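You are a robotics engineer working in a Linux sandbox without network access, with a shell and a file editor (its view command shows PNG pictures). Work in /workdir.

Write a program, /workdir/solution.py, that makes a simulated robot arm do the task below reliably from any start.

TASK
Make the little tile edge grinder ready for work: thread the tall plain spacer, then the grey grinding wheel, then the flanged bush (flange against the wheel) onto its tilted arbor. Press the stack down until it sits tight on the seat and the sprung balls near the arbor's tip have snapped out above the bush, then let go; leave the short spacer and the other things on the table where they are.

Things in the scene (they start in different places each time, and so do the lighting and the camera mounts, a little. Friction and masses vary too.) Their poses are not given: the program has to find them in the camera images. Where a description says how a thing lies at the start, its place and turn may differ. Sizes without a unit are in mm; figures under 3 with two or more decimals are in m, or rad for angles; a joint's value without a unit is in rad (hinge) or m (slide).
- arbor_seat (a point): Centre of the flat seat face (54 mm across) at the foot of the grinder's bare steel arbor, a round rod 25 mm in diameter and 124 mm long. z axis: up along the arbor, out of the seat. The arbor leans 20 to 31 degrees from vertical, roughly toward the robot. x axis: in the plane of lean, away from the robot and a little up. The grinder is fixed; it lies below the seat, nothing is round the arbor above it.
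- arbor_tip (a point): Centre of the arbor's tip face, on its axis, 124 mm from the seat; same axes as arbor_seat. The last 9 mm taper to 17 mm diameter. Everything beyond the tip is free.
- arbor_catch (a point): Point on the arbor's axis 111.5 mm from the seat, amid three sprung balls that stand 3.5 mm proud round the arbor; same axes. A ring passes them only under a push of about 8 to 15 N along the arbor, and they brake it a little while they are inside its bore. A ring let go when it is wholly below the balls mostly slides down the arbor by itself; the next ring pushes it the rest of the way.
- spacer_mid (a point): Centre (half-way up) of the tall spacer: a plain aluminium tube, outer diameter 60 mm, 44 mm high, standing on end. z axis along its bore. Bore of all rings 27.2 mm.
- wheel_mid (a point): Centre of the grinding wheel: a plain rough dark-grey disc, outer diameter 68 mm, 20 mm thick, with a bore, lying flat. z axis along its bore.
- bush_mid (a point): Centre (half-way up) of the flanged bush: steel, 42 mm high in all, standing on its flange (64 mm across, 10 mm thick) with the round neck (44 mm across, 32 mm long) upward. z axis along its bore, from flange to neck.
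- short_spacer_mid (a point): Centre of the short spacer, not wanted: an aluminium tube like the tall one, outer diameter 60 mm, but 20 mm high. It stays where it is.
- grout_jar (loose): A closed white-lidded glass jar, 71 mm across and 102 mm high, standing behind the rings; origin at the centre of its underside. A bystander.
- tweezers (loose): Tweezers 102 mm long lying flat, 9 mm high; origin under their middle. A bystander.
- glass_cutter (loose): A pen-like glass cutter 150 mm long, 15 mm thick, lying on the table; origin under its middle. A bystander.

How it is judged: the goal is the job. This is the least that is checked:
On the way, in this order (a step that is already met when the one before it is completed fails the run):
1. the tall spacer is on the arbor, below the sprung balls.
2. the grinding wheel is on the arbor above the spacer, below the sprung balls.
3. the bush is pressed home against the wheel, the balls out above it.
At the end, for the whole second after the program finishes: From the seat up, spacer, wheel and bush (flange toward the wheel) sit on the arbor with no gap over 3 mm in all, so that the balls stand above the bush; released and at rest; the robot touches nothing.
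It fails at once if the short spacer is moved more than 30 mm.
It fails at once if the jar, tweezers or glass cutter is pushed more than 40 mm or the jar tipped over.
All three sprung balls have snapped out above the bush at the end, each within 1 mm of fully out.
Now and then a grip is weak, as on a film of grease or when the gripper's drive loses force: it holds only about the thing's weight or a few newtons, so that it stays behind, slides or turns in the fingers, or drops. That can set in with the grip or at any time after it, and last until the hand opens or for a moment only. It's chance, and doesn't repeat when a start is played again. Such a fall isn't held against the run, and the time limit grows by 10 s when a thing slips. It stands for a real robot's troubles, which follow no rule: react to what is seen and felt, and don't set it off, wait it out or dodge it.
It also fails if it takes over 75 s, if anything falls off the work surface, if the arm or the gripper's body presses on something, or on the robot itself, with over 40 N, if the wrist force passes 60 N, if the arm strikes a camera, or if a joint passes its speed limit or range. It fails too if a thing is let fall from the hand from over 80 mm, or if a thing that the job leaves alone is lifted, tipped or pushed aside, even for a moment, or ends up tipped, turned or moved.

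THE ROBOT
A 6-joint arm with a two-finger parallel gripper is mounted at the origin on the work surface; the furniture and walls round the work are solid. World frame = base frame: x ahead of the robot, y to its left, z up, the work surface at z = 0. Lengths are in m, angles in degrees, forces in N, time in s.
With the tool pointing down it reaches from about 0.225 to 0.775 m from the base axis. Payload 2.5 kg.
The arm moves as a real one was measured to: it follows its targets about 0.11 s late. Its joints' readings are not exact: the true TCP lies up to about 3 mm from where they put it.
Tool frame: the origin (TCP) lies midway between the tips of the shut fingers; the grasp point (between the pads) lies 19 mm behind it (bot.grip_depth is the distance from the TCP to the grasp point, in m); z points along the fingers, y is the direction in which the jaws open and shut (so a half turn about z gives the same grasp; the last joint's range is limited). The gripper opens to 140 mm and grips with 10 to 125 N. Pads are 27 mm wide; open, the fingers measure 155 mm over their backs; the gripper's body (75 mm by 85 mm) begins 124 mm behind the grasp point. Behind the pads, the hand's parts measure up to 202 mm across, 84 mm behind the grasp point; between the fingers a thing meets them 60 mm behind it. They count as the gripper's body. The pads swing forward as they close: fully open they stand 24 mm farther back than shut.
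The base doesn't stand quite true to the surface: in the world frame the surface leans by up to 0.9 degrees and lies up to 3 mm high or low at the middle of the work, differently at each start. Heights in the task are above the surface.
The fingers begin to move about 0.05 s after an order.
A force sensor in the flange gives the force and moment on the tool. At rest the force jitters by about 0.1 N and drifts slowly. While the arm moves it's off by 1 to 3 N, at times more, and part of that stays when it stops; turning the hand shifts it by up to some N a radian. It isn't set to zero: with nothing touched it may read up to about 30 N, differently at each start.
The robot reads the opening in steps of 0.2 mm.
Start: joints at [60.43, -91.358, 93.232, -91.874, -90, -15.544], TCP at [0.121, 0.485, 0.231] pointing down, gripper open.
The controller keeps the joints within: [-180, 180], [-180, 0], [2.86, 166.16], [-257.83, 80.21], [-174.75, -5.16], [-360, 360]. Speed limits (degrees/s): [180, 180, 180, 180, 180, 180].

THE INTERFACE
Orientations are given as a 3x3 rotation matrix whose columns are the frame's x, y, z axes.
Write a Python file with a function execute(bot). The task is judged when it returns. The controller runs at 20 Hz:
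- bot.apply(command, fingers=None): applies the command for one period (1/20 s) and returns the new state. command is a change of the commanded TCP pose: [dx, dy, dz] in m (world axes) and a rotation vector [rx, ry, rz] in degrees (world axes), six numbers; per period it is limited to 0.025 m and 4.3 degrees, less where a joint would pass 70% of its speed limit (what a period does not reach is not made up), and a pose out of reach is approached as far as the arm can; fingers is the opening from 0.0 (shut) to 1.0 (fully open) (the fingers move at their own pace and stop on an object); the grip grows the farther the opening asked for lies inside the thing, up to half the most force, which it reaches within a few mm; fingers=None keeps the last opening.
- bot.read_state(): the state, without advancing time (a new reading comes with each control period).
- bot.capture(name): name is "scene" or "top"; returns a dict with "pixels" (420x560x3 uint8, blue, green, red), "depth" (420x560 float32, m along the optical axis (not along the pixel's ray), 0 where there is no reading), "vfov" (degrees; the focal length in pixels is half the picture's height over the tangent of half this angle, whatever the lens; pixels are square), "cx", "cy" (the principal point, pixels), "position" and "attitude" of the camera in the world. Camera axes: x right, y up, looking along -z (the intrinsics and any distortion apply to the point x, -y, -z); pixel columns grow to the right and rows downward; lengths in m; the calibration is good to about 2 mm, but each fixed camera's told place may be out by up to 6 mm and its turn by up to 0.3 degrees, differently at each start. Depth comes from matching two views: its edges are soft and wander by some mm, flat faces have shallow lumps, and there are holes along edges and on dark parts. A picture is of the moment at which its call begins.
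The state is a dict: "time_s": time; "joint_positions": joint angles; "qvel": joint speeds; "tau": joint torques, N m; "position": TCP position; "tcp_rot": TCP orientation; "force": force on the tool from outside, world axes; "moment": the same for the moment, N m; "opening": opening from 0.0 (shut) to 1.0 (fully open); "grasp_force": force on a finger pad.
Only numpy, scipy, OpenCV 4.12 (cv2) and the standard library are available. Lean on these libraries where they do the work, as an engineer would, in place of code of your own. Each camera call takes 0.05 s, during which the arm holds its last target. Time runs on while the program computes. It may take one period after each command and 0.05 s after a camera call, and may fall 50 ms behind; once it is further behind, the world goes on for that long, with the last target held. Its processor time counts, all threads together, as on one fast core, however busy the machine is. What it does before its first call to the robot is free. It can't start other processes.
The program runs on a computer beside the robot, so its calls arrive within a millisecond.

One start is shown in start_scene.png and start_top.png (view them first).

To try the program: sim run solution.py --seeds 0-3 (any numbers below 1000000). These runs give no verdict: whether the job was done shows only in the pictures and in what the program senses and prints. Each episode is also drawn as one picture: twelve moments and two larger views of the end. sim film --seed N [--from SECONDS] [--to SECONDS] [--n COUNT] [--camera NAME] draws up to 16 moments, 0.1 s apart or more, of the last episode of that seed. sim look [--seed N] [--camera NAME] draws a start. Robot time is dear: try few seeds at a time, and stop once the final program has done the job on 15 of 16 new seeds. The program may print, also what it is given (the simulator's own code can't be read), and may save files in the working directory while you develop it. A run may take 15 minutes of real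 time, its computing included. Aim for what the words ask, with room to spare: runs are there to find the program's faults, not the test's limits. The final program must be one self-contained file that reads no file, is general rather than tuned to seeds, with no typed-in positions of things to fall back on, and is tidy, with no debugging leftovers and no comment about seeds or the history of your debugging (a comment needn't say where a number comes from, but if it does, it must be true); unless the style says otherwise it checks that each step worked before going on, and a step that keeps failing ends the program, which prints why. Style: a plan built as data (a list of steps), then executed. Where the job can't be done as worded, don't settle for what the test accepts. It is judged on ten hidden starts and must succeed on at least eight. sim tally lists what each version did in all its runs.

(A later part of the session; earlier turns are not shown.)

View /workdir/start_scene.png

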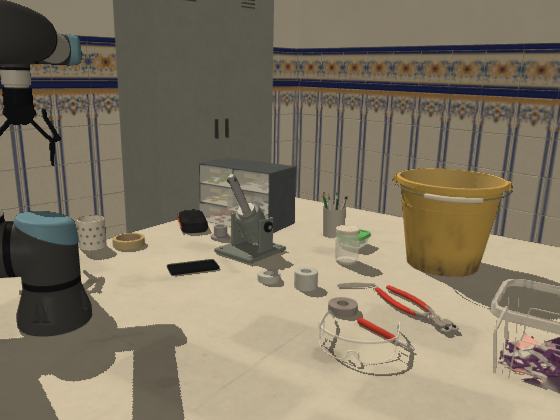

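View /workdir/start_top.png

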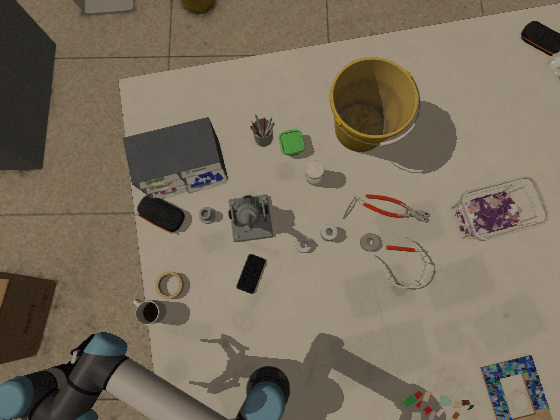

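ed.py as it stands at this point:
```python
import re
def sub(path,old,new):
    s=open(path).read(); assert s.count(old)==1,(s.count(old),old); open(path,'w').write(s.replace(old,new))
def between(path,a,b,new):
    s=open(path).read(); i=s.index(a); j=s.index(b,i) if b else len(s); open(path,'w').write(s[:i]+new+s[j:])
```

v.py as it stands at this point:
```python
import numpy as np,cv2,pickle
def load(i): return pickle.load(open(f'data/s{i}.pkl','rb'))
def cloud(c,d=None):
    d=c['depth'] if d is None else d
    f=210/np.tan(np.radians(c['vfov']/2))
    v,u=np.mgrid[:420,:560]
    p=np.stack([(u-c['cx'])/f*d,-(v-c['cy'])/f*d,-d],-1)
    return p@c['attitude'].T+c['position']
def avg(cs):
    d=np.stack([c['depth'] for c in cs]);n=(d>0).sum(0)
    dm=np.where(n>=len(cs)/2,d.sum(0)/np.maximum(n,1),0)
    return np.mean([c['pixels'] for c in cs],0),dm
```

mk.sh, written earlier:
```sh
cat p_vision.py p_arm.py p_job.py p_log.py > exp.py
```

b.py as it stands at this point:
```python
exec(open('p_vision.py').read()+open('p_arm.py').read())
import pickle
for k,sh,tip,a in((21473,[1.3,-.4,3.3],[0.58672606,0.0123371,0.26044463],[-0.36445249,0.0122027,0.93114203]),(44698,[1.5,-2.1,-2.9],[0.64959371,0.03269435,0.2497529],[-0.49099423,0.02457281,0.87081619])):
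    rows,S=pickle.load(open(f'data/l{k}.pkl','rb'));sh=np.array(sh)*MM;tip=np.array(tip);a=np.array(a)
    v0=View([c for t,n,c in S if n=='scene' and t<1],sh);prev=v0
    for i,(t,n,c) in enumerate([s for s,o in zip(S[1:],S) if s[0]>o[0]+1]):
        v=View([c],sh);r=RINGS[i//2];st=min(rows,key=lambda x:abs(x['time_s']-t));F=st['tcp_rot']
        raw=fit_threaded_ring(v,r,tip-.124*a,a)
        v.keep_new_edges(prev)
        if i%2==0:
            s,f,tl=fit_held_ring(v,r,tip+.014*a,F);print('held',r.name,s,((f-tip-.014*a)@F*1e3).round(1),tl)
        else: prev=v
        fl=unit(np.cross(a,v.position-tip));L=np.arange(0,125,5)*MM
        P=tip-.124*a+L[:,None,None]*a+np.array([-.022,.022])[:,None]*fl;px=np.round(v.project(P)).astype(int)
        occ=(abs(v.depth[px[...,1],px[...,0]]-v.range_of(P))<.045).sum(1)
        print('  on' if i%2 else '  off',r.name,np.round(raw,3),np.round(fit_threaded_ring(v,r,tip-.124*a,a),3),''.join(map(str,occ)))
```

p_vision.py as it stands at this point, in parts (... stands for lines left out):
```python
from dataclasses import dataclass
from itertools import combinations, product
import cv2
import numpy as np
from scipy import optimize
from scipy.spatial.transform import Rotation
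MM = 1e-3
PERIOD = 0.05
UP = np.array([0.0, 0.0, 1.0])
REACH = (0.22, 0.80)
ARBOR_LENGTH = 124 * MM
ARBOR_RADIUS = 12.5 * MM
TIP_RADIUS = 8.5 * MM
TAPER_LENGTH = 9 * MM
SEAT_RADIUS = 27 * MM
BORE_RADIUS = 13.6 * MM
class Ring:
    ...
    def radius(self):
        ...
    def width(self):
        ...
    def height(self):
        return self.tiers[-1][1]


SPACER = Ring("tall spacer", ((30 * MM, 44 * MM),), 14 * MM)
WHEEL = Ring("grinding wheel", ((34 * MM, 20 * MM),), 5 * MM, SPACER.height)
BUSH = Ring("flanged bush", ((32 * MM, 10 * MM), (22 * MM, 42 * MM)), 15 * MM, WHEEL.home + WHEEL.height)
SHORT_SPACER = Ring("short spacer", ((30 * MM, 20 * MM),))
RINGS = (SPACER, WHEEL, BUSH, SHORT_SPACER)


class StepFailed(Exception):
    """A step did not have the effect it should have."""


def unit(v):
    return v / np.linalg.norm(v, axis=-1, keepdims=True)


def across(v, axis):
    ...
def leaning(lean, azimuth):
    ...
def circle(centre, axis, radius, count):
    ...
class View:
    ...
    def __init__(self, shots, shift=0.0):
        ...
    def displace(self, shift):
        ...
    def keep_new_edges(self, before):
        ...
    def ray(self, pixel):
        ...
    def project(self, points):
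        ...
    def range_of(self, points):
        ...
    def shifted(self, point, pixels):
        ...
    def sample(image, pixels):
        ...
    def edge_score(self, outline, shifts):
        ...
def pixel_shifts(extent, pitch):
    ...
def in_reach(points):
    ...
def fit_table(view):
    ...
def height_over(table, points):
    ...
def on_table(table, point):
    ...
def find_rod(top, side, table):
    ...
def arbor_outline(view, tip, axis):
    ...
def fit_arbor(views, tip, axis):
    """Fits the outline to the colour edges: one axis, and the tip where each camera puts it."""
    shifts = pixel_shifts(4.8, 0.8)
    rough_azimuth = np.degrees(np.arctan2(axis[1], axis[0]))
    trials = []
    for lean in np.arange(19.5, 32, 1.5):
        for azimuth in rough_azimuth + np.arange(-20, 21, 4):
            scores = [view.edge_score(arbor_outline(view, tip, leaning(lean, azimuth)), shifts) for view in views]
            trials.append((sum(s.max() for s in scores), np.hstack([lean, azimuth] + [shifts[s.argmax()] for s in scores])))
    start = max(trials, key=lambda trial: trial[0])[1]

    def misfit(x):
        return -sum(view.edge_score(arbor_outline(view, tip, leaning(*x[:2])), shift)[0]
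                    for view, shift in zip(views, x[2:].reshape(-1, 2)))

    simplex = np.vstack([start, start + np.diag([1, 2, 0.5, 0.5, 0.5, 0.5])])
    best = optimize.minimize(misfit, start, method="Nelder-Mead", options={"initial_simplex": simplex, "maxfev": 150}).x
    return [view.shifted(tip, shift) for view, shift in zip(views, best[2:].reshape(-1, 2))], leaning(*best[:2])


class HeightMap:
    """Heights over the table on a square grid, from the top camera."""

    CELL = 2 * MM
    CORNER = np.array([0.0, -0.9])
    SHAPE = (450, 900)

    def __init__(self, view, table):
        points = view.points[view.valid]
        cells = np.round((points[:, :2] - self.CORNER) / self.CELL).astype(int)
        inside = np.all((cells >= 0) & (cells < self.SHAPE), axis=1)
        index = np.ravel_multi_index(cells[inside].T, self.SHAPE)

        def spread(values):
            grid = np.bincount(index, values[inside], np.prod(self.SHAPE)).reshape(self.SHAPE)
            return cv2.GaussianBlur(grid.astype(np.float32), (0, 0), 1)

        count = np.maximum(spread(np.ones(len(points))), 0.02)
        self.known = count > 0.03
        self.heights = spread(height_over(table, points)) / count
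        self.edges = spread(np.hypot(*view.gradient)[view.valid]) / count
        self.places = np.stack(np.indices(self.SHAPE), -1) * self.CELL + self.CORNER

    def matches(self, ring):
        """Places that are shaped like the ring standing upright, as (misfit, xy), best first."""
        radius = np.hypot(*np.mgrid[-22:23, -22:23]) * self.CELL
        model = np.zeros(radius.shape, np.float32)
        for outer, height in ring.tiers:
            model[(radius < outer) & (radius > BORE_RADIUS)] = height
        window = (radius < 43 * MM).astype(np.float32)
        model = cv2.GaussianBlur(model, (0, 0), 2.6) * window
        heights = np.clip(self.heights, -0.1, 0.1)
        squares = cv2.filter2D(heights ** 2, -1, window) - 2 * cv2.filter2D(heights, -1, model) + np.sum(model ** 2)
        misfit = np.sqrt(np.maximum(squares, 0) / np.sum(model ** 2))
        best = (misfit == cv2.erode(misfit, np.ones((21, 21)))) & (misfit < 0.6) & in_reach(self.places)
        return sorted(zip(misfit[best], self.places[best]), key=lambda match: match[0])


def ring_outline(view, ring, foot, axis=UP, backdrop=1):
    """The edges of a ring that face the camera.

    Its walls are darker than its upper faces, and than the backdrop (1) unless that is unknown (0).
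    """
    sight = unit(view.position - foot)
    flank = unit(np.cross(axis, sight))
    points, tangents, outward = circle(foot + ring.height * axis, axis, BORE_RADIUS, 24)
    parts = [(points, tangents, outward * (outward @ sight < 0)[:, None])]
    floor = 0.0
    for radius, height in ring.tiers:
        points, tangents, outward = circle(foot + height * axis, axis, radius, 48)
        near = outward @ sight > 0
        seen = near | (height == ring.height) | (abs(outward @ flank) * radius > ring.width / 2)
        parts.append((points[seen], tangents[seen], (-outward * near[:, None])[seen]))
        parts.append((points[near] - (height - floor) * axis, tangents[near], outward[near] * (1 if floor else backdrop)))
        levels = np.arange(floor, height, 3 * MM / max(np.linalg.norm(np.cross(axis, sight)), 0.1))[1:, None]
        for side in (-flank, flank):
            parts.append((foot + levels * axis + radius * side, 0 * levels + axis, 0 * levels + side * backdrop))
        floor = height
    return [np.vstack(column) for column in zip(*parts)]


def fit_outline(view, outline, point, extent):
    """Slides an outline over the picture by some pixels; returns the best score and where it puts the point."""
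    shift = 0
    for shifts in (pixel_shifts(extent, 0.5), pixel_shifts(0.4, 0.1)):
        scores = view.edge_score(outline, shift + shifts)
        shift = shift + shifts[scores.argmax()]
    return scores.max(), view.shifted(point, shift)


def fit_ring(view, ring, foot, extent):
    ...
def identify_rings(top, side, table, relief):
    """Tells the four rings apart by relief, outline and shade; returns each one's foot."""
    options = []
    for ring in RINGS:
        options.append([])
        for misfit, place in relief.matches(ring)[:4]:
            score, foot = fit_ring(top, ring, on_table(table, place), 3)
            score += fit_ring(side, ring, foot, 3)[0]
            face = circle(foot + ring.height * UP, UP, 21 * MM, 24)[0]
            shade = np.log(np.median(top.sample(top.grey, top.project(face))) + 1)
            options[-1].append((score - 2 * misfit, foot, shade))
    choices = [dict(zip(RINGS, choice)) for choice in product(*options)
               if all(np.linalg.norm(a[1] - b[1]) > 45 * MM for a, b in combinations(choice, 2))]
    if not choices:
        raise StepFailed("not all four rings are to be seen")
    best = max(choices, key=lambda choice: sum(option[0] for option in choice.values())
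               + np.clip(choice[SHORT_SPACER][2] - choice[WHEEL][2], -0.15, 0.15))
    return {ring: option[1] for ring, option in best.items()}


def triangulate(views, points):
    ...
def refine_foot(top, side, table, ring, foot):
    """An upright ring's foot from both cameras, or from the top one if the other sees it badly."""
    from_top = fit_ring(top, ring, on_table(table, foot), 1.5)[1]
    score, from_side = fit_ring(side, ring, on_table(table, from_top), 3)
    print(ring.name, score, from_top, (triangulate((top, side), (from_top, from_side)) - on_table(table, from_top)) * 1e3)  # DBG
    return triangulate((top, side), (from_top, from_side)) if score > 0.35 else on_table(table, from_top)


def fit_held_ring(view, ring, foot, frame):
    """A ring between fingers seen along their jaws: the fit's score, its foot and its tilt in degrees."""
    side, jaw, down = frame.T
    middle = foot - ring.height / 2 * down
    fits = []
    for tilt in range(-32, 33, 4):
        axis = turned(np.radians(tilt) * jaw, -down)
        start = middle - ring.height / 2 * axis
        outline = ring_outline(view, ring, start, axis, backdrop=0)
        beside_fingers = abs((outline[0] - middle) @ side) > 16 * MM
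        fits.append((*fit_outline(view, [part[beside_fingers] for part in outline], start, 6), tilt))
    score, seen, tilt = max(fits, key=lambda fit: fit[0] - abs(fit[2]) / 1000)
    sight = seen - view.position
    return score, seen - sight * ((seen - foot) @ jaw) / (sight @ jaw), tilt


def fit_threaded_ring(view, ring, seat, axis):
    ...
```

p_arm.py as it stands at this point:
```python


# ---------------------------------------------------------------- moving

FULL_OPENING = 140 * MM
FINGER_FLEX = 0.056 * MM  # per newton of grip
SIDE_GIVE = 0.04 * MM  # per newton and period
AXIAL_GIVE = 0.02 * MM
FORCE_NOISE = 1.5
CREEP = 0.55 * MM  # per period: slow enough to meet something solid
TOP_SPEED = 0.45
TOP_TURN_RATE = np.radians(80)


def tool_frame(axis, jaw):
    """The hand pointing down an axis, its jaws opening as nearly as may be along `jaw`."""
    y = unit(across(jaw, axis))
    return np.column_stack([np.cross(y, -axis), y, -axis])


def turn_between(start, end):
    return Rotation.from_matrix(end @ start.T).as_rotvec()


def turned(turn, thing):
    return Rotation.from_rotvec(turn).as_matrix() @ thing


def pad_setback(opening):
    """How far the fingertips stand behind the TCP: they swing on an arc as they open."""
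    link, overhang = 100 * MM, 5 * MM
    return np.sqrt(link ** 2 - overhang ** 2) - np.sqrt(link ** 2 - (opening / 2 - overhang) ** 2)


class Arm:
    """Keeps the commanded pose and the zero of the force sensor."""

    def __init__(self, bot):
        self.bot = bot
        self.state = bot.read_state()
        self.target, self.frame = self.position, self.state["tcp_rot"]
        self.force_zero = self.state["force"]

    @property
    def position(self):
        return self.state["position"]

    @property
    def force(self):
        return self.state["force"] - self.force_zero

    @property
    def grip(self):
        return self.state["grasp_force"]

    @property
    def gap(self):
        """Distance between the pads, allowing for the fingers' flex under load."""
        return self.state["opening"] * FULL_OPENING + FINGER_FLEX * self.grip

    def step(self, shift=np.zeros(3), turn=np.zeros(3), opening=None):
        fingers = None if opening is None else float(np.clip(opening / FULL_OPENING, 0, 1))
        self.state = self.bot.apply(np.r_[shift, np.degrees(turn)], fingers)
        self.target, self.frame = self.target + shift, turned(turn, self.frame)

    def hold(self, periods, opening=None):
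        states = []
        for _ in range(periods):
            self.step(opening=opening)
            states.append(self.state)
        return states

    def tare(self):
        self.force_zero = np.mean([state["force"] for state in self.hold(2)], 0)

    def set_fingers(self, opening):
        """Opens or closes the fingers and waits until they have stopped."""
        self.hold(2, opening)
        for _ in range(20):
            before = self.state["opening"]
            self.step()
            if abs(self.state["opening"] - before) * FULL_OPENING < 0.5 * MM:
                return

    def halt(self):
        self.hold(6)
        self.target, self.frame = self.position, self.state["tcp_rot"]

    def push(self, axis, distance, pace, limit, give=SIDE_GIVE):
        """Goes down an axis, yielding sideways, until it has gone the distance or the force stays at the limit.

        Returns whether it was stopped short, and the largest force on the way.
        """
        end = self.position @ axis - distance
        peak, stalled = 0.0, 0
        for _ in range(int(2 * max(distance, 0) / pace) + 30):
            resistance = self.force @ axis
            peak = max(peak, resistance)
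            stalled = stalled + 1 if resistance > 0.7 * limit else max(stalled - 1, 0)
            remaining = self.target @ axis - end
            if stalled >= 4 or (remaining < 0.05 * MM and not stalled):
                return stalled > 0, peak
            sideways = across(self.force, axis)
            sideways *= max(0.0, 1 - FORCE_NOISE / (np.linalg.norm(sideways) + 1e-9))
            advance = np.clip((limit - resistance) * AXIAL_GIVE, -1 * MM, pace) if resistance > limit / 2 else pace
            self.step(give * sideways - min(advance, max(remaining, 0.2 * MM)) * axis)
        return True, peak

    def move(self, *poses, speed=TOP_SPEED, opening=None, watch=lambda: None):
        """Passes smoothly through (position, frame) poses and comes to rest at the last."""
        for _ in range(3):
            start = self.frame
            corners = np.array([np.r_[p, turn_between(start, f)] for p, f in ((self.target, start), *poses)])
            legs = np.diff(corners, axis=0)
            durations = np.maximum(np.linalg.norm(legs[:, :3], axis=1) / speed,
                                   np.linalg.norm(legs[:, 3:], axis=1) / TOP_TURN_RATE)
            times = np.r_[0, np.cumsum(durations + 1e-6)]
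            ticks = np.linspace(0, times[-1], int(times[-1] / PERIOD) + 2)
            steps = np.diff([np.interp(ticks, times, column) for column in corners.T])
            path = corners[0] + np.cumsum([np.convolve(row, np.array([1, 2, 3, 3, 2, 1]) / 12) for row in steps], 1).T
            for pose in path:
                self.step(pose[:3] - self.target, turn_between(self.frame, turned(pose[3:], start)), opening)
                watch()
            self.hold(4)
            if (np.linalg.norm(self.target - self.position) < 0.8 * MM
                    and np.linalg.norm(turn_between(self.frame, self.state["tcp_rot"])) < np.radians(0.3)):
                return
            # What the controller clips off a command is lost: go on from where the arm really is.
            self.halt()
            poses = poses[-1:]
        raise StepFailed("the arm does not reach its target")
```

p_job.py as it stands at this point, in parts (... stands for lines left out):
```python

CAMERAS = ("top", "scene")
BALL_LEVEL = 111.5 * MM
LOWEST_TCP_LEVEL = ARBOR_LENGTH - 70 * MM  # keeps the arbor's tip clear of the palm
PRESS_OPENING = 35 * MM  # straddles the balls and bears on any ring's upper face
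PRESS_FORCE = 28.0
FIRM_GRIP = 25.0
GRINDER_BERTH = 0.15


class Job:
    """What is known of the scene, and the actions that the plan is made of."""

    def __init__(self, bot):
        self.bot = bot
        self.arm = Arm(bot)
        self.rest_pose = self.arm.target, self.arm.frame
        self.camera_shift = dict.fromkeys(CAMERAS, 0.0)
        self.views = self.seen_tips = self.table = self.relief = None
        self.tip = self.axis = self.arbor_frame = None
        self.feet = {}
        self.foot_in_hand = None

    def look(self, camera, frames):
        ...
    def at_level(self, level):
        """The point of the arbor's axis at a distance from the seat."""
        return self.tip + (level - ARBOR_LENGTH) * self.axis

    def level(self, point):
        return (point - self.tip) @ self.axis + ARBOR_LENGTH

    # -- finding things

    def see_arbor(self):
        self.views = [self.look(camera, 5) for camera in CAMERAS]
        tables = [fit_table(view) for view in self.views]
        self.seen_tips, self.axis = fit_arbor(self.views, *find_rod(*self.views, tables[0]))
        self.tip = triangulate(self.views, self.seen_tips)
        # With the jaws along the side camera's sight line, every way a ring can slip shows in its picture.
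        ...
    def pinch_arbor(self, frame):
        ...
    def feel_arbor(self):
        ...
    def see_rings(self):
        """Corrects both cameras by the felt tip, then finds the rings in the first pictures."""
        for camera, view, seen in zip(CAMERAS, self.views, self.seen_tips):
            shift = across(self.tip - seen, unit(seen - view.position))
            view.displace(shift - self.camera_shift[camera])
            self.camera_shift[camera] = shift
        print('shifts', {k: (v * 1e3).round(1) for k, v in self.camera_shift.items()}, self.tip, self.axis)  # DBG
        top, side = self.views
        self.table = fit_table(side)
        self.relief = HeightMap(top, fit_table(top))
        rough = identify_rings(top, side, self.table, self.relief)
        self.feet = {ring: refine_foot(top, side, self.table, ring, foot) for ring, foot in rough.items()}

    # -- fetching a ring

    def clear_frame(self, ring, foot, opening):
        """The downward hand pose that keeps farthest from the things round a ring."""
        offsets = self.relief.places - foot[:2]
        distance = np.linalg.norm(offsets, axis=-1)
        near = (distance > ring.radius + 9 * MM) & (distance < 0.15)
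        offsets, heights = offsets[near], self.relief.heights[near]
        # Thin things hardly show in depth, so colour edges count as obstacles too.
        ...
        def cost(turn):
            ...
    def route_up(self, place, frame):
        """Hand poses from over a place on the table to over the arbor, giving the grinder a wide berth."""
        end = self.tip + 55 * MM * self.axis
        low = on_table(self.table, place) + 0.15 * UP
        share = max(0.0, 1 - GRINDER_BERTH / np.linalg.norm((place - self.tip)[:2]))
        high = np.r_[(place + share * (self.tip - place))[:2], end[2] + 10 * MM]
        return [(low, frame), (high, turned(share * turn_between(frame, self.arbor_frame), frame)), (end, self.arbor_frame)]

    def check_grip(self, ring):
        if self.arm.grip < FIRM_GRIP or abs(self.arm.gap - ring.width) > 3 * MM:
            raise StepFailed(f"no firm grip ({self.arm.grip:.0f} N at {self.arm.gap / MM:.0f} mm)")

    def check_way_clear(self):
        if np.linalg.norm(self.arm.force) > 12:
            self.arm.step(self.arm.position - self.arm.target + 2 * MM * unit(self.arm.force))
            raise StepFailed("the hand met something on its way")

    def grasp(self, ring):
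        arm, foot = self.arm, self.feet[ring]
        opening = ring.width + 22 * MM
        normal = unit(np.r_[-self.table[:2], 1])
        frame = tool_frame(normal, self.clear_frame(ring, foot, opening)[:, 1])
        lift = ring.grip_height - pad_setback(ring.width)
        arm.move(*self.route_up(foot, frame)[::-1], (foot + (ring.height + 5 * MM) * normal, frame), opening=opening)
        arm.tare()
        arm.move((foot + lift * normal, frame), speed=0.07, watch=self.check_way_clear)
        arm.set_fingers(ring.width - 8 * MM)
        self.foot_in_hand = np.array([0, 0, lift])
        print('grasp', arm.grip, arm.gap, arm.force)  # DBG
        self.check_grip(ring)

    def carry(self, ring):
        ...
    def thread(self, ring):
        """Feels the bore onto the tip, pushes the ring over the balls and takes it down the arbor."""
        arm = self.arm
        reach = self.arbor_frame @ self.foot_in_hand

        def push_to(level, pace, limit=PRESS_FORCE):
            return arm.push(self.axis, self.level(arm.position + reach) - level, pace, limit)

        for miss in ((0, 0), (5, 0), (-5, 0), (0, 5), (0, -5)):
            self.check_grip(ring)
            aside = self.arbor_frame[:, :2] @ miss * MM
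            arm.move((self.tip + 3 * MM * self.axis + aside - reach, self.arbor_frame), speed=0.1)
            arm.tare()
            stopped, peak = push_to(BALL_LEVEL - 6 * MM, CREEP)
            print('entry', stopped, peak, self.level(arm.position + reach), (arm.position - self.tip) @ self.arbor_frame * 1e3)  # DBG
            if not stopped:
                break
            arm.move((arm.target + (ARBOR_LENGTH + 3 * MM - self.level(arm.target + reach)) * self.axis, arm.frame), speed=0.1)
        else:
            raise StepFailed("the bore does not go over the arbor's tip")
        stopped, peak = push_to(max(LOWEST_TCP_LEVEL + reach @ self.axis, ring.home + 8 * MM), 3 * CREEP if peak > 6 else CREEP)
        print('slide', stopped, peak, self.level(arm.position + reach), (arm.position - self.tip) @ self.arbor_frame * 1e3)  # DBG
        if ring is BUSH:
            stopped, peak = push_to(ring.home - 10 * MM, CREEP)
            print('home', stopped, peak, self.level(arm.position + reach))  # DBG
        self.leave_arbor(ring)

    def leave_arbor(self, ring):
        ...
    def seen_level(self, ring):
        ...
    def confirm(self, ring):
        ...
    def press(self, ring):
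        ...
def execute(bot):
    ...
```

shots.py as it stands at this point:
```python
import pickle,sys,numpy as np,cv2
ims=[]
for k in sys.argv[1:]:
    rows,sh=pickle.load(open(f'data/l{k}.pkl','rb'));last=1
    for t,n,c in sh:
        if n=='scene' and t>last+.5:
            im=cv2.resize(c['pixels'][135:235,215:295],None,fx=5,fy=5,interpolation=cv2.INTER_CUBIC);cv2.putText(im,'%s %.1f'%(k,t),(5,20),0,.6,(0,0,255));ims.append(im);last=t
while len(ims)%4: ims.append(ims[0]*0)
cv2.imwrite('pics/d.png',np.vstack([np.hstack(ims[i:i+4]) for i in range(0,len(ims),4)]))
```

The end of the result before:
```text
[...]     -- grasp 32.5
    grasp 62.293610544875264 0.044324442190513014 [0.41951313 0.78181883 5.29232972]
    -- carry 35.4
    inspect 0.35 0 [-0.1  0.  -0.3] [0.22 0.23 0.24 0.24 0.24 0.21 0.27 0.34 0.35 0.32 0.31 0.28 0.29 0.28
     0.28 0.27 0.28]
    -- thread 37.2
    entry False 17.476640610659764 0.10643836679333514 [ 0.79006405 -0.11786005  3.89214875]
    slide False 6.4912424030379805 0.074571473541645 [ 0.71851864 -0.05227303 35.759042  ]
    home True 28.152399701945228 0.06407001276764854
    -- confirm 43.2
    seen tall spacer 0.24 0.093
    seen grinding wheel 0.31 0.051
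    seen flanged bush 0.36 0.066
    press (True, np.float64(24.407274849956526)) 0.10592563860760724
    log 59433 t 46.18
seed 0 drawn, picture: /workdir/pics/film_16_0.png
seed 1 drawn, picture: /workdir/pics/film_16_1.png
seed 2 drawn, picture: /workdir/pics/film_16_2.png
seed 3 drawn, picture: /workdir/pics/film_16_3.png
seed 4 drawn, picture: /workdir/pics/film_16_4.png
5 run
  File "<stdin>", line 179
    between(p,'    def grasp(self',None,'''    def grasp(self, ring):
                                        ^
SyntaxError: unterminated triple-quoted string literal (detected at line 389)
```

```bash
cd /workdir; cat > e1.py <<'E'
from ed import *
p='p_vision.py'
sub(p,'''        return self.tiers[-1][1]
''','''        return self.tiers[-1][1]

    @property
    def lying_lean(self):
        """Angle of its axis from the vertical when it lies on its side."""
        return 90 + np.degrees(np.arctan2(self.radius - self.width / 2, self.height - self.tiers[0][1]))

    def foot_height(self, axis):
        """Height of its foot when it rests on the table with its axis so."""
        rims = ((self.radius, 0.0), *self.tiers)
        return max(radius * np.hypot(*axis[:2]) - level * axis[2] for radius, level in rims)

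    def contains(self, offsets, axis):
        """Which points, given from its foot, lie in the ring's material."""
        level, radius = offsets @ axis, np.linalg.norm(across(offsets, axis), axis=-1)
        within = np.any([(radius < outer) & (level < height) for outer, height in self.tiers], axis=0)
        return within & (level > 0) & (radius > BORE_RADIUS)
''')
between(p,'    points, tangents, outward = circle(foot + ring.height * axis, axis, BORE','def fit_outline','''    points, tangents, outward = circle(foot, axis, BORE_RADIUS, 24)
    parts = [(points, tangents, -outward * backdrop),
             (points + ring.height * axis, tangents, outward * (outward @ sight < 0)[:, None])]
    floor = 0.0
    for radius, height in ring.tiers:
        points, tangents, outward = circle(foot, axis, radius, 48)
        parts.append((points + height * axis, tangents, -outward * (outward @ sight > 0)[:, None]))
        parts.append((points + floor * axis, tangents, outward * (1 if floor else backdrop)))
        levels = np.arange(floor, height, 3 * MM / max(np.linalg.norm(np.cross(axis, sight)), 0.1))[1:, None]
        for side in (-flank, flank):
            parts.append((foot + levels * axis + radius * side, 0 * levels + axis, 0 * levels + side * backdrop))
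        floor = height
    outline = [np.vstack(column) for column in zip(*parts)]
    sight_lines = outline[0][:, None] - foot + np.arange(1, 70, 3)[:, None] * MM * sight
    visible = ~ring.contains(sight_lines, axis).any(1)
    return [column[visible] for column in outline]


''')
sub(p,"the fit's score, its foot and its tilt in degrees","the fit's score, its shift, and its tilt in degrees")
sub(p,'''        start = middle - ring.height / 2 * axis
        outline = ring_outline(view, ring, start, axis, backdrop=0)''','''        outline = ring_outline(view, ring, middle - ring.height / 2 * axis, axis, backdrop=0)''')
sub(p,'for part in outline], start, 6), tilt))','for part in outline], middle, 6), tilt))')
sub(p,'seen - sight * ((seen - foot) @ jaw) / (sight @ jaw), tilt','seen - middle - sight * ((seen - middle) @ jaw) / (sight @ jaw), tilt')
sub(p,"(cells < self.SHAPE), axis=1)","(cells < self.SHAPE), axis=1) & (points[:, 2] < self.CEILING)")
sub(p,"    SHAPE = (450, 900)\n","    SHAPE = (450, 900)\n    CEILING = 0.3  # leaves out the raised arm\n")
between(p,'    def matches','def ring_outline','''    def template(self, ring, axis):
        """The soft relief of a ring resting with its axis so, centred on its middle."""
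        offsets = np.moveaxis(np.mgrid[-22:23, -22:23, 0.25:35], 0, -1) * self.CELL
        foot = np.r_[-ring.height / 2 * axis[:2], ring.foot_height(axis)]
        relief = ((offsets[..., 2] + 0.75 * self.CELL) * ring.contains(offsets - foot, axis)).max(-1)
        return cv2.GaussianBlur(relief.astype(np.float32), (0, 0), 2.6)

    def matches(self, model, region=np.s_[:, :]):
        """Places that are shaped like a template, as (misfit, xy), best first."""
        window = (np.hypot(*np.mgrid[-22:23, -22:23]) < 21.5).astype(np.float32)
        model, heights, places = model * window, np.clip(self.heights[region], -0.1, 0.1), self.places[region]
        squares = cv2.filter2D(heights ** 2, -1, window) - 2 * cv2.filter2D(heights, -1, model) + np.sum(model ** 2)
        misfit = np.sqrt(np.maximum(squares, 0) / np.sum(model ** 2))
        best = (misfit == cv2.erode(misfit, np.ones((21, 21)))) & (misfit < 0.7) & in_reach(places)
        return sorted(zip(misfit[best], places[best]), key=lambda match: match[0])

    def around(self, point, radius):
        return np.linalg.norm(self.places - point[:2], axis=-1) < radius

    def erase(self, point, radius):
        area = self.around(point, radius)
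        self.heights[area], self.edges[area], self.known[area] = 0, 0, True


''')
sub(p,"relief.matches(ring)[:4]","relief.matches(relief.template(ring, UP))[:4]")
sub(p,'''

def fit_held_ring''','''

def find_fallen(views, table, news, ring):
    """The foot and axis of a ring in a height map of what is new on the table, or None."""
    bulk = cv2.GaussianBlur(news.heights, (0, 0), 8) * in_reach(news.places)
    if bulk.max() < 7 * MM:
        return None
    region = tuple(slice(max(i - 40, 0), i + 41) for i in np.unravel_index(bulk.argmax(), bulk.shape))
    poses = [(axis, news.template(ring, axis)) for axis in ((UP, -UP) if ring is BUSH else (UP,))]
    lying = news.template(ring, leaning(ring.lying_lean, 0))
    for azimuth in range(3, 360 if ring is BUSH else 180, 6):
        turn = cv2.getRotationMatrix2D((22, 22), azimuth, 1)
        poses.append((leaning(ring.lying_lean, azimuth), cv2.warpAffine(lying, turn, lying.shape)))
    fits = []
    for axis, model in poses:
        for misfit, place in news.matches(model, region)[:1]:
            foot = on_table(table, place - ring.height / 2 * axis[:2]) + ring.foot_height(axis) * UP
            score, feet = -misfit / 2, []
            for view in views:
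                points, tangents, _ = ring_outline(view, ring, foot, axis)
                edge_score, foot = fit_outline(view, (points, tangents, 0 * points), foot, 3)
                score += edge_score
                feet.append(foot)
            fits.append((score, triangulate(views, feet), axis, misfit))
    for f in sorted(fits, key=lambda f: -f[0])[:3]: print('  fallen', np.round(np.hstack(f), 3))  # DBG
    return max(fits, key=lambda fit: fit[0])[1:3] if fits else None


def fit_held_ring''')
sub(p,'''    print(ring.name, score, from_top, (triangulate((top, side), (from_top, from_side)) - on_table(table, from_top)) * 1e3)  # DBG\n''','')
p='p_arm.py'
sub(p,'''    def halt(self):
        self.hold(6)''','''    def close_on(self, width):
        """Brings the fingers gently onto a thing, then grips it with full force."""
        for opening in np.arange(self.gap - 5 * MM, width - 3 * MM, -4 * MM):
            self.step(opening=opening)
        self.set_fingers(width - SQUEEZE)

    def holds(self, width):
        """Whether a thing of this width is between the closed fingers, however loosely."""
        return width - 0.6 * SQUEEZE < self.gap < width + 15 * MM

    def lower(self, distance):
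        """Goes straight down until something is touched, at most the distance."""
        self.tare()
        for _ in range(int(distance / MM)):
            self.step(-MM * UP)
            if self.force[2] > 4:
                self.step((self.position - self.target + MM * UP) * UP)
                return

    def halt(self):
        self.hold(7)''')
sub(p,'FORCE_NOISE = 1.5\n','FORCE_NOISE = 1.5\nSQUEEZE = 10 * MM\n')
p='p_job.py'
sub(p,'''        self.feet = {}
        self.foot_in_hand = None
''','''        self.feet = {}  # of the rings known to stand on the table
        self.grasp_pose = self.foot_in_hand = None  # of the ring in the hand
        self.arbor_before = None  # a view of the arbor without the ring in work
        self.felt_on = False
        self.doubted = set()
''')
sub(p,"self.views = self.seen_tips = self.table = self.relief = None","self.views = self.seen_tips = self.table = self.top_table = self.relief = None")
sub(p,'''        self.table = fit_table(side)
        self.relief = HeightMap(top, fit_table(top))''','''        self.table, self.top_table, self.arbor_before = fit_table(side), fit_table(top), side
        self.relief = HeightMap(top, self.top_table)''')
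sub(p,'''
    # -- fetching a ring
''','''        self.table[2] += np.median([height_over(self.table, foot) for foot in self.feet.values()])

    def search(self, ring):
        """Looks for a ring that has got away from the hand; returns its foot and axis."""
        over_arbor = self.over_arbor()
        aside = np.r_[self.rest_pose[0][:2], over_arbor[0][2]], self.rest_pose[1]
        for viewpoint in (over_arbor, aside):
            self.arm.move(viewpoint)
            views = [self.look("top", 4), self.look("scene", 1)]
            news = HeightMap(views[0], self.top_table)
            comparable = self.relief.known & (self.relief.heights < 25 * MM) & (news.heights < 90 * MM)
            news.heights = np.where(comparable, news.heights - self.relief.heights, 0)
            found = find_fallen(views, self.table, news, ring)
            if found and (viewpoint is aside or news.known[news.around(found[0], 50 * MM)].mean() > 0.95):
                foot, axis = found
                return (refine_foot(*views, self.table, ring, foot) if axis[2] > 0.9 else foot), axis
        raise StepFailed("it is nowhere to be seen within reach")

    def locate(self, ring):
        """Makes sure that the ring stands upright at a known place."""
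        if ring not in self.feet:
            foot, axis = self.search(ring)
            if axis[2] < 0.9:
                raise StepFailed("it has fallen over")
            self.feet[ring] = foot

    # -- fetching a ring
''')
sub(p,'''    # -- finding things
''','''    def over_arbor(self):
        return self.tip + 60 * MM * self.axis, self.arbor_frame

    # -- finding things
''')
sub(p,"end = self.tip + 55 * MM * self.axis","end = self.over_arbor()[0]")
sub(p,"abs(self.arm.gap - ring.width) > 3 * MM","abs(self.arm.gap - ring.width) > 4 * MM")
sub(p,"GRINDER_BERTH = 0.15\n","GRINDER_BERTH = 0.15\nSEEN_SCORE = 0.33\n")
between(p,'    def grasp(self',None,open('tail.txt').read())
E
cat > tail.txt <<'E'
    def grasp(self, ring):
        arm, foot = self.arm, self.feet.pop(ring)
        opening = ring.width + 22 * MM
        normal = unit(np.r_[-self.table[:2], 1])
        frame = tool_frame(normal, self.clear_frame(ring, foot, opening)[:, 1])
        self.foot_in_hand = np.array([0, 0, ring.grip_height - pad_setback(ring.width)])
        self.grasp_pose = foot - frame @ self.foot_in_hand, frame
        self.relief.erase(foot, ring.radius + 10 * MM)
        if np.linalg.norm(arm.position - foot) > 70 * MM:
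            arm.move(*self.route_up(foot, frame)[::-1], (foot + (ring.height + 5 * MM) * normal, frame), opening=opening)
        arm.tare()
        arm.move(self.grasp_pose, speed=0.07, watch=self.check_way_clear)
        arm.close_on(ring.width)
        print('grasp', round(arm.grip), round(arm.gap, 4), arm.force.round(1), foot.round(3))  # DBG
        self.check_grip(ring)

    def carry(self, ring):
        """Brings the ring over the arbor's tip and looks at how it sits in the fingers."""
        arm, frame = self.arm, self.arbor_frame
        foot = self.tip + 22 * MM * self.axis
        arm.move(*self.route_up(*self.grasp_pose), (foot - frame @ self.foot_in_hand, frame),
                 watch=lambda: self.check_grip(ring))
        view = self.look("scene", 1)
        view.keep_new_edges(self.arbor_before)
        score, shift, tilt = fit_held_ring(view, ring, foot, frame)
        print('  inspect', round(score, 2), tilt, (shift @ frame * 1e3).round(1))  # DBG
        if score < SEEN_SCORE:
            return
        if abs(tilt) > 4 and ring not in self.doubted:
            self.doubted.add(ring)
            raise StepFailed(f"it has turned by {abs(tilt)} degrees in the fingers")
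        slip = shift @ frame
        self.foot_in_hand = self.foot_in_hand + slip * (abs(slip) > 3.5 * MM)

    def recover(self, ring):
        """After a failed step: sets down what is still held, or else clears the hand away."""
        arm = self.arm
        if self.grasp_pose and arm.holds(ring.width):
            self.put_back(ring)
        self.grasp_pose = None
        if self.tip is None or ring in self.feet:
            return
        arm.halt()
        if np.linalg.norm(across(arm.target - self.tip, self.axis)) < 30 * MM:
            self.leave_arbor()
        else:
            *via, end = self.route_up(arm.target, arm.frame)
            arm.move(*[pose for pose in via if pose[0][2] > arm.target[2]], end)

    def put_back(self, ring):
        """Returns a badly held ring to where it stood, to be gripped anew."""
        arm, (place, frame) = self.arm, self.grasp_pose
        low, high, over_arbor = self.route_up(place, frame)
        distance = np.linalg.norm((arm.target - place)[:2])
        route = [over_arbor] if np.linalg.norm(arm.target - self.tip) < 50 * MM else []
        route += [high] if distance > np.linalg.norm((high[0] - place)[:2]) + 5 * MM else []
        route += [low] if arm.target[2] > low[0][2] else []
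        clearance = np.clip(arm.target[2] - place[2], 0, ring.height - ring.grip_height)
        arm.move(*route, (place + clearance * UP, frame))
        if arm.holds(ring.width):
            arm.lower(clearance)
        if arm.holds(ring.width):
            self.feet[ring] = place + frame[:, 2] * (ring.grip_height - pad_setback(ring.width))
            arm.set_fingers(ring.width + 22 * MM)
        print('  put back', ring in self.feet, round(arm.position[2] - place[2], 4), round(arm.state['time_s'], 1))  # DBG

    # -- putting it on

    def push_down(self, level, pace):
        """Pushes down the arbor until the TCP is at a level."""
        return self.arm.push(self.axis, self.level(self.arm.position) - level, pace, PRESS_FORCE)

    def push_over_balls(self, level):
        """Creeps until the balls are felt to give way, then goes on faster until the TCP is at a level.

        Returns whether the hand was stopped short, and whether the balls gave way.
        """
        peak = 0.0
        while self.level(self.arm.target) > level + 0.1 * MM:
            stopped, force = self.push_down(max(level, self.level(self.arm.target) - 4 * CREEP), CREEP)
            peak = max(peak, force)
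            if stopped:
                return True, False
            if peak > 7 and force < 0.6 * peak:
                print('  balls', round(peak, 1), round(self.level(self.arm.position) - self.foot_in_hand[2], 4), ((self.arm.position - self.tip) @ self.arbor_frame * 1e3).round(1))  # DBG
                return self.push_down(level, 3 * CREEP)[0], True
        return False, False

    def thread(self, ring):
        """Feels the bore onto the tip, takes the ring over the balls and down the arbor, and lets go."""
        arm, frame = self.arm, self.arbor_frame
        overhang = self.foot_in_hand[2]
        for aside in (0, 5 * MM, -5 * MM):
            start = self.tip + 3 * MM * self.axis + aside * frame[:, 0] - frame @ self.foot_in_hand
            arm.move((start, frame), speed=0.08)
            arm.tare()
            self.check_grip(ring)
            stopped, passed = self.push_over_balls(max(LOWEST_TCP_LEVEL, ring.home + overhang + 8 * MM))
            if not stopped or self.level(arm.position) - overhang < BALL_LEVEL - 10 * MM:
                break
            print('  blocked', self.level(arm.position) - overhang)  # DBG
            arm.move((arm.target + (self.level(start) - self.level(arm.target)) * self.axis, frame), speed=0.08)
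        else:
            raise StepFailed("the bore does not go over the arbor's tip")
        self.felt_on = passed and not stopped and arm.grip > FIRM_GRIP
        if ring is BUSH and not stopped:
            self.push_down(ring.home + overhang - 4 * MM, CREEP)
        print('  thread', stopped, passed, round(self.level(arm.position) - overhang, 4), round(arm.grip), ((arm.position - self.tip) @ frame * 1e3).round(1))  # DBG
        self.grasp_pose = None
        self.leave_arbor()

    def leave_arbor(self):
        self.arm.set_fingers(WHEEL.width + 20 * MM)
        self.arm.move(self.over_arbor(), speed=0.3)

    def seen_level(self, ring):
        """The level of a ring's foot on the arbor, or None if it is not seen there."""
        view = self.look("scene", 1)
        view.keep_new_edges(self.arbor_before)
        score, level = fit_threaded_ring(view, ring, self.at_level(0), self.axis)
        print('  seen', ring.name, score.round(2), level.round(4))  # DBG
        return level if score > SEEN_SCORE else None

    def confirm(self, ring):
        """Checks that a ring is on the arbor, and pushes it on with the fingertips if the balls still hold it."""
        level = self.seen_level(ring)
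        if level is None and not self.felt_on:
            raise StepFailed("it is not on the arbor")
        if level is not None and level > max(BALL_LEVEL - 8 * MM - ring.height, ring.home + 6 * MM):
            self.straddle(level + ring.height)
            self.push_over_balls(max(BALL_LEVEL - 25 * MM, ring.home + ring.height + 6 * MM))
            self.arm.move(self.over_arbor(), speed=0.3)
        self.arbor_before = self.look("scene", 1)

    def straddle(self, level):
        """Brings the fingertips to either side of the arbor, a little above a level."""
        self.arm.set_fingers(PRESS_OPENING)
        self.arm.move((self.at_level(level + 8 * MM), self.arbor_frame), speed=0.2)
        self.arm.tare()

    def press_stack(self):
        """Presses on the bush with the fingertips, which also gauges the height of the stack."""
        height = BUSH.home + BUSH.height
        self.straddle(height + 2 * MM)
        stopped, _ = self.push_down(height - 6 * MM, CREEP)
        excess = self.level(self.arm.position) + pad_setback(PRESS_OPENING) - height
        print('excess', round(excess * 1e3, 2))  # DBG
        if not stopped or abs(excess) > 1.5 * MM:
            raise StepFailed(f"the stack's height is out by {excess / MM:.1f} mm")
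        self.arm.move(self.over_arbor(), speed=0.3, opening=50 * MM)


# ---------------------------------------------------------------- the plan

MAX_FAILURES = 4


@dataclass(frozen=True)
class Step:
    name: str
    action: object
    ring: Ring = None
    resume_at: str = None  # the step to go on from after a failure, if not this one


def ring_steps(ring):
    locate = f"locate the {ring.name}"
    return [
        Step(locate, Job.locate, ring),
        Step(f"grasp the {ring.name}", Job.grasp, ring, locate),
        Step(f"carry the {ring.name}", Job.carry, ring, locate),
        Step(f"thread the {ring.name}", Job.thread, ring, locate),
        Step(f"confirm the {ring.name}", Job.confirm, ring, locate),
    ]


PLAN = [
    Step("see the arbor", Job.see_arbor),
    Step("feel the arbor", Job.feel_arbor),
    Step("see the rings", Job.see_rings),
    *ring_steps(SPACER),
    *ring_steps(WHEEL),
    *ring_steps(BUSH),
    Step("press the stack", Job.press_stack),
]


def execute(bot):
    job = Job(bot)
    names = [step.name for step in PLAN]
    failures = dict.fromkeys(names, 0)
    index = 0
    while index < len(PLAN):
        step = PLAN[index]
        bot.tag = step.name + ':'; bot.job = job  # DBG
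        try:
            step.action(job, *([step.ring] if step.ring else []))
            index += 1
        except StepFailed as failure:
            print(f"{job.arm.state['time_s']:.1f} s, {step.name}: {failure}")
            failures[step.name] += 1
            try:
                job.recover(step.ring)
            except StepFailed as obstacle:
                print(f"Giving up, cannot recover: {obstacle}")
                return
            if failures[step.name] == MAX_FAILURES:
                print(f"Giving up, '{step.name}' keeps failing: {failure}")
                return
            index = names.index(step.resume_at or step.name)
    print("The grinder is ready.")
E
cat > c.py <<'E'
exec(open('p_vision.py').read()+open('p_arm.py').read()+open('p_job.py').read())
from v import load
class B:
    def __init__(s,D): s.D=D;s.i=0
    def read_state(s): return s.D['state']
    def capture(s,n): s.i+=1; return s.D[n][s.i%4]
ims=[]
for i in range(8):
    j=Job(B(load(i)));j.see_arbor();j.see_rings();top=j.views[0]
    im=cv2.resize(np.clip(top.pixels*1.3,0,255).astype(np.uint8),None,fx=3,fy=3,interpolation=cv2.INTER_CUBIC)
    for r in RINGS[:3]:
        f=j.feet[r];w=r.width+.022;F=j.clear_frame(r,f,w)
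        for s in(1,-1):
            P=np.array([f+F@[x,s*y,0] for x,y in((-.0135,w/2),(.0135,w/2),(.0135,w/2+.01),(-.0135,w/2+.01))])
            cv2.polylines(im,[(top.project(P)*3+1).astype(np.int32)],True,(255,0,0))
        cv2.putText(im,r.name[0],tuple((top.project(f)*3).astype(int)),0,.6,(0,0,255),2)
    ims.append(im[450:900,510:1230])
ims.append(ims[0]*0)
cv2.imwrite('pics/d.png',np.vstack([np.hstack(ims[i:i+3]) for i in(0,3,6)]))
E
echo 'cat p_vision.py p_arm.py p_job.py p_log.py > exp.py' > mk.sh
python3 e1.py && python3 c.py >/dev/null && sh mk.sh && sim run exp.py --seeds 6-8
```

View /workdir/pics/d.png

```text
seed 6: ran (18.97 s, 0.62 s of it while the program computed)
  peaks (forces smoothed over 0.04 s; joint_speed as a share of its limit): {'wrist_N': 32.68, 'joint_speed': 0.46}
  printed:
    pinch -0.8427593054852983 0.024976338360225784
    pinch 0.9606141811567407 0.025069929563701153
    touch -0.004055063725190516
    shifts {'top': array([-0.6,  2. ,  0.1]), 'scene': array([ 1.5, -2.1, -2.9])} [0.64958181 0.03270154 0.24974799] [-0.49099423  0.02457281  0.87081619]
    grasp 63 0.0598 [-0.1  0.4  6.3] [ 0.565 -0.033  0.004]
    15.1 s, carry the tall spacer: no firm grip (9 N at 59 mm)
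    Giving up, cannot recover: the arm does not reach its target
    log 44698 t 17.67
seed 7: ran (50.23 s, 0.78 s of it while the program computed)
  peaks (forces smoothed over 0.04 s; joint_speed as a share of its limit): {'wrist_N': 27.37, 'joint_speed': 0.55}
  printed:
    pinch 0.1781623685763604 0.025458783026177666
    pinch 2.5515399040512303 0.025997792295819146
    touch 0.004176198937909298
    shifts {'top': array([0.6, 2.4, 0.3]), 'scene': array([-0.5,  1.4,  4.6])} [0.60488536 0.02515364 0.26028019] [-0.41078359 -0.00420007  0.9117232 ]
    grasp 62 0.0611 [-2.  -0.1  9.9] [ 0.419 -0.172 -0.001]
      inspect 0.52 0 [-0.  0. -1.]
      balls 17.2 0.1083 [ 1.1 -0.2  4.7]
      thread False True 0.0461 64 [ 0.4 -1.5 67. ]
      seen tall spacer 0.53 -0.001
    grasp 64 0.0686 [-1.1  0.4  9.7] [ 0.634 -0.158  0.001]
      inspect 0.5 0 [-2.2 -0.  -1.1]
      blocked 0.1137961952344637
      balls 17.3 0.1088 [ 3.6 -0.4 14.4]
      thread False True 0.0562 65 [ 2.  -1.3 67. ]
      seen grinding wheel 0.52 0.043
    grasp 62 0.0448 [-0.1  0.1  5. ] [0.597 0.187 0.006]
      inspect 0.4 0 [ 1.3  0.  -1.5]
      balls 16.5 0.1083 [ 0.3 -0.2  2. ]
      thread False True 0.0648 65 [-0.7 -0.6 45.5]
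      seen flanged bush 0.48 0.068
    excess 0.44
    The grinder is ready.
    log 35579 t 48.93
seed 8: ran (47.55 s, 0.8 s of it while the program computed)
  peaks (forces smoothed over 0.04 s; joint_speed as a share of its limit): {'wrist_N': 32.14, 'joint_speed': 0.58}
  printed:
    pinch -1.6792598201512359 0.025290060463793576
    pinch 2.608367105519068 0.025364083651106803
    touch -5.537287206425212e-06
    shifts {'top': array([0.5, 2.7, 0.3]), 'scene': array([-1.9,  1.9,  0.7])} [5.91874854e-01 1.32164203e-04 2.49162973e-01] [-0.46747086 -0.08999214  0.87941595]
    grasp 62 0.0614 [-0.5  1.   9.3] [ 0.442 -0.24   0.003]
      inspect 0.5 4 [0.5 0.  0.8]
      balls 16.7 0.1105 [0.6 0.1 2.5]
      thread False True 0.045 64 [ 0.8 -0.2 68. ]
      seen tall spacer 0.56 0.001
    grasp 61 0.0687 [-4.   2.4 15.8] [ 0.469 -0.108  0.002]
      inspect 0.49 0 [1.5 0.  0.1]
      balls 18.8 0.1107 [-0.2  0.2 12.5]
      thread False True 0.0565 64 [ 0.1 -0.2 66.7]
      seen grinding wheel 0.45 0.048
    grasp 63 0.0438 [0.1 0.6 4. ] [0.623 0.174 0.001]
      inspect 0.46 0 [ 1.3 -0.  -0.5]
      balls 17.9 0.1106 [ 0.5 -0.2 -0.2]
      thread False True 0.0642 66 [-0.2  0.2 46.1]
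      seen flanged bush 0.5 0.063
    excess -0.21
    The grinder is ready.
    log 27616 t 46.25
seed 6 drawn, picture: /workdir/pics/film_19_6.png
seed 7 drawn, picture: /workdir/pics/film_19_7.png
seed 8 drawn, picture: /workdir/pics/film_19_8.png
3 run
```

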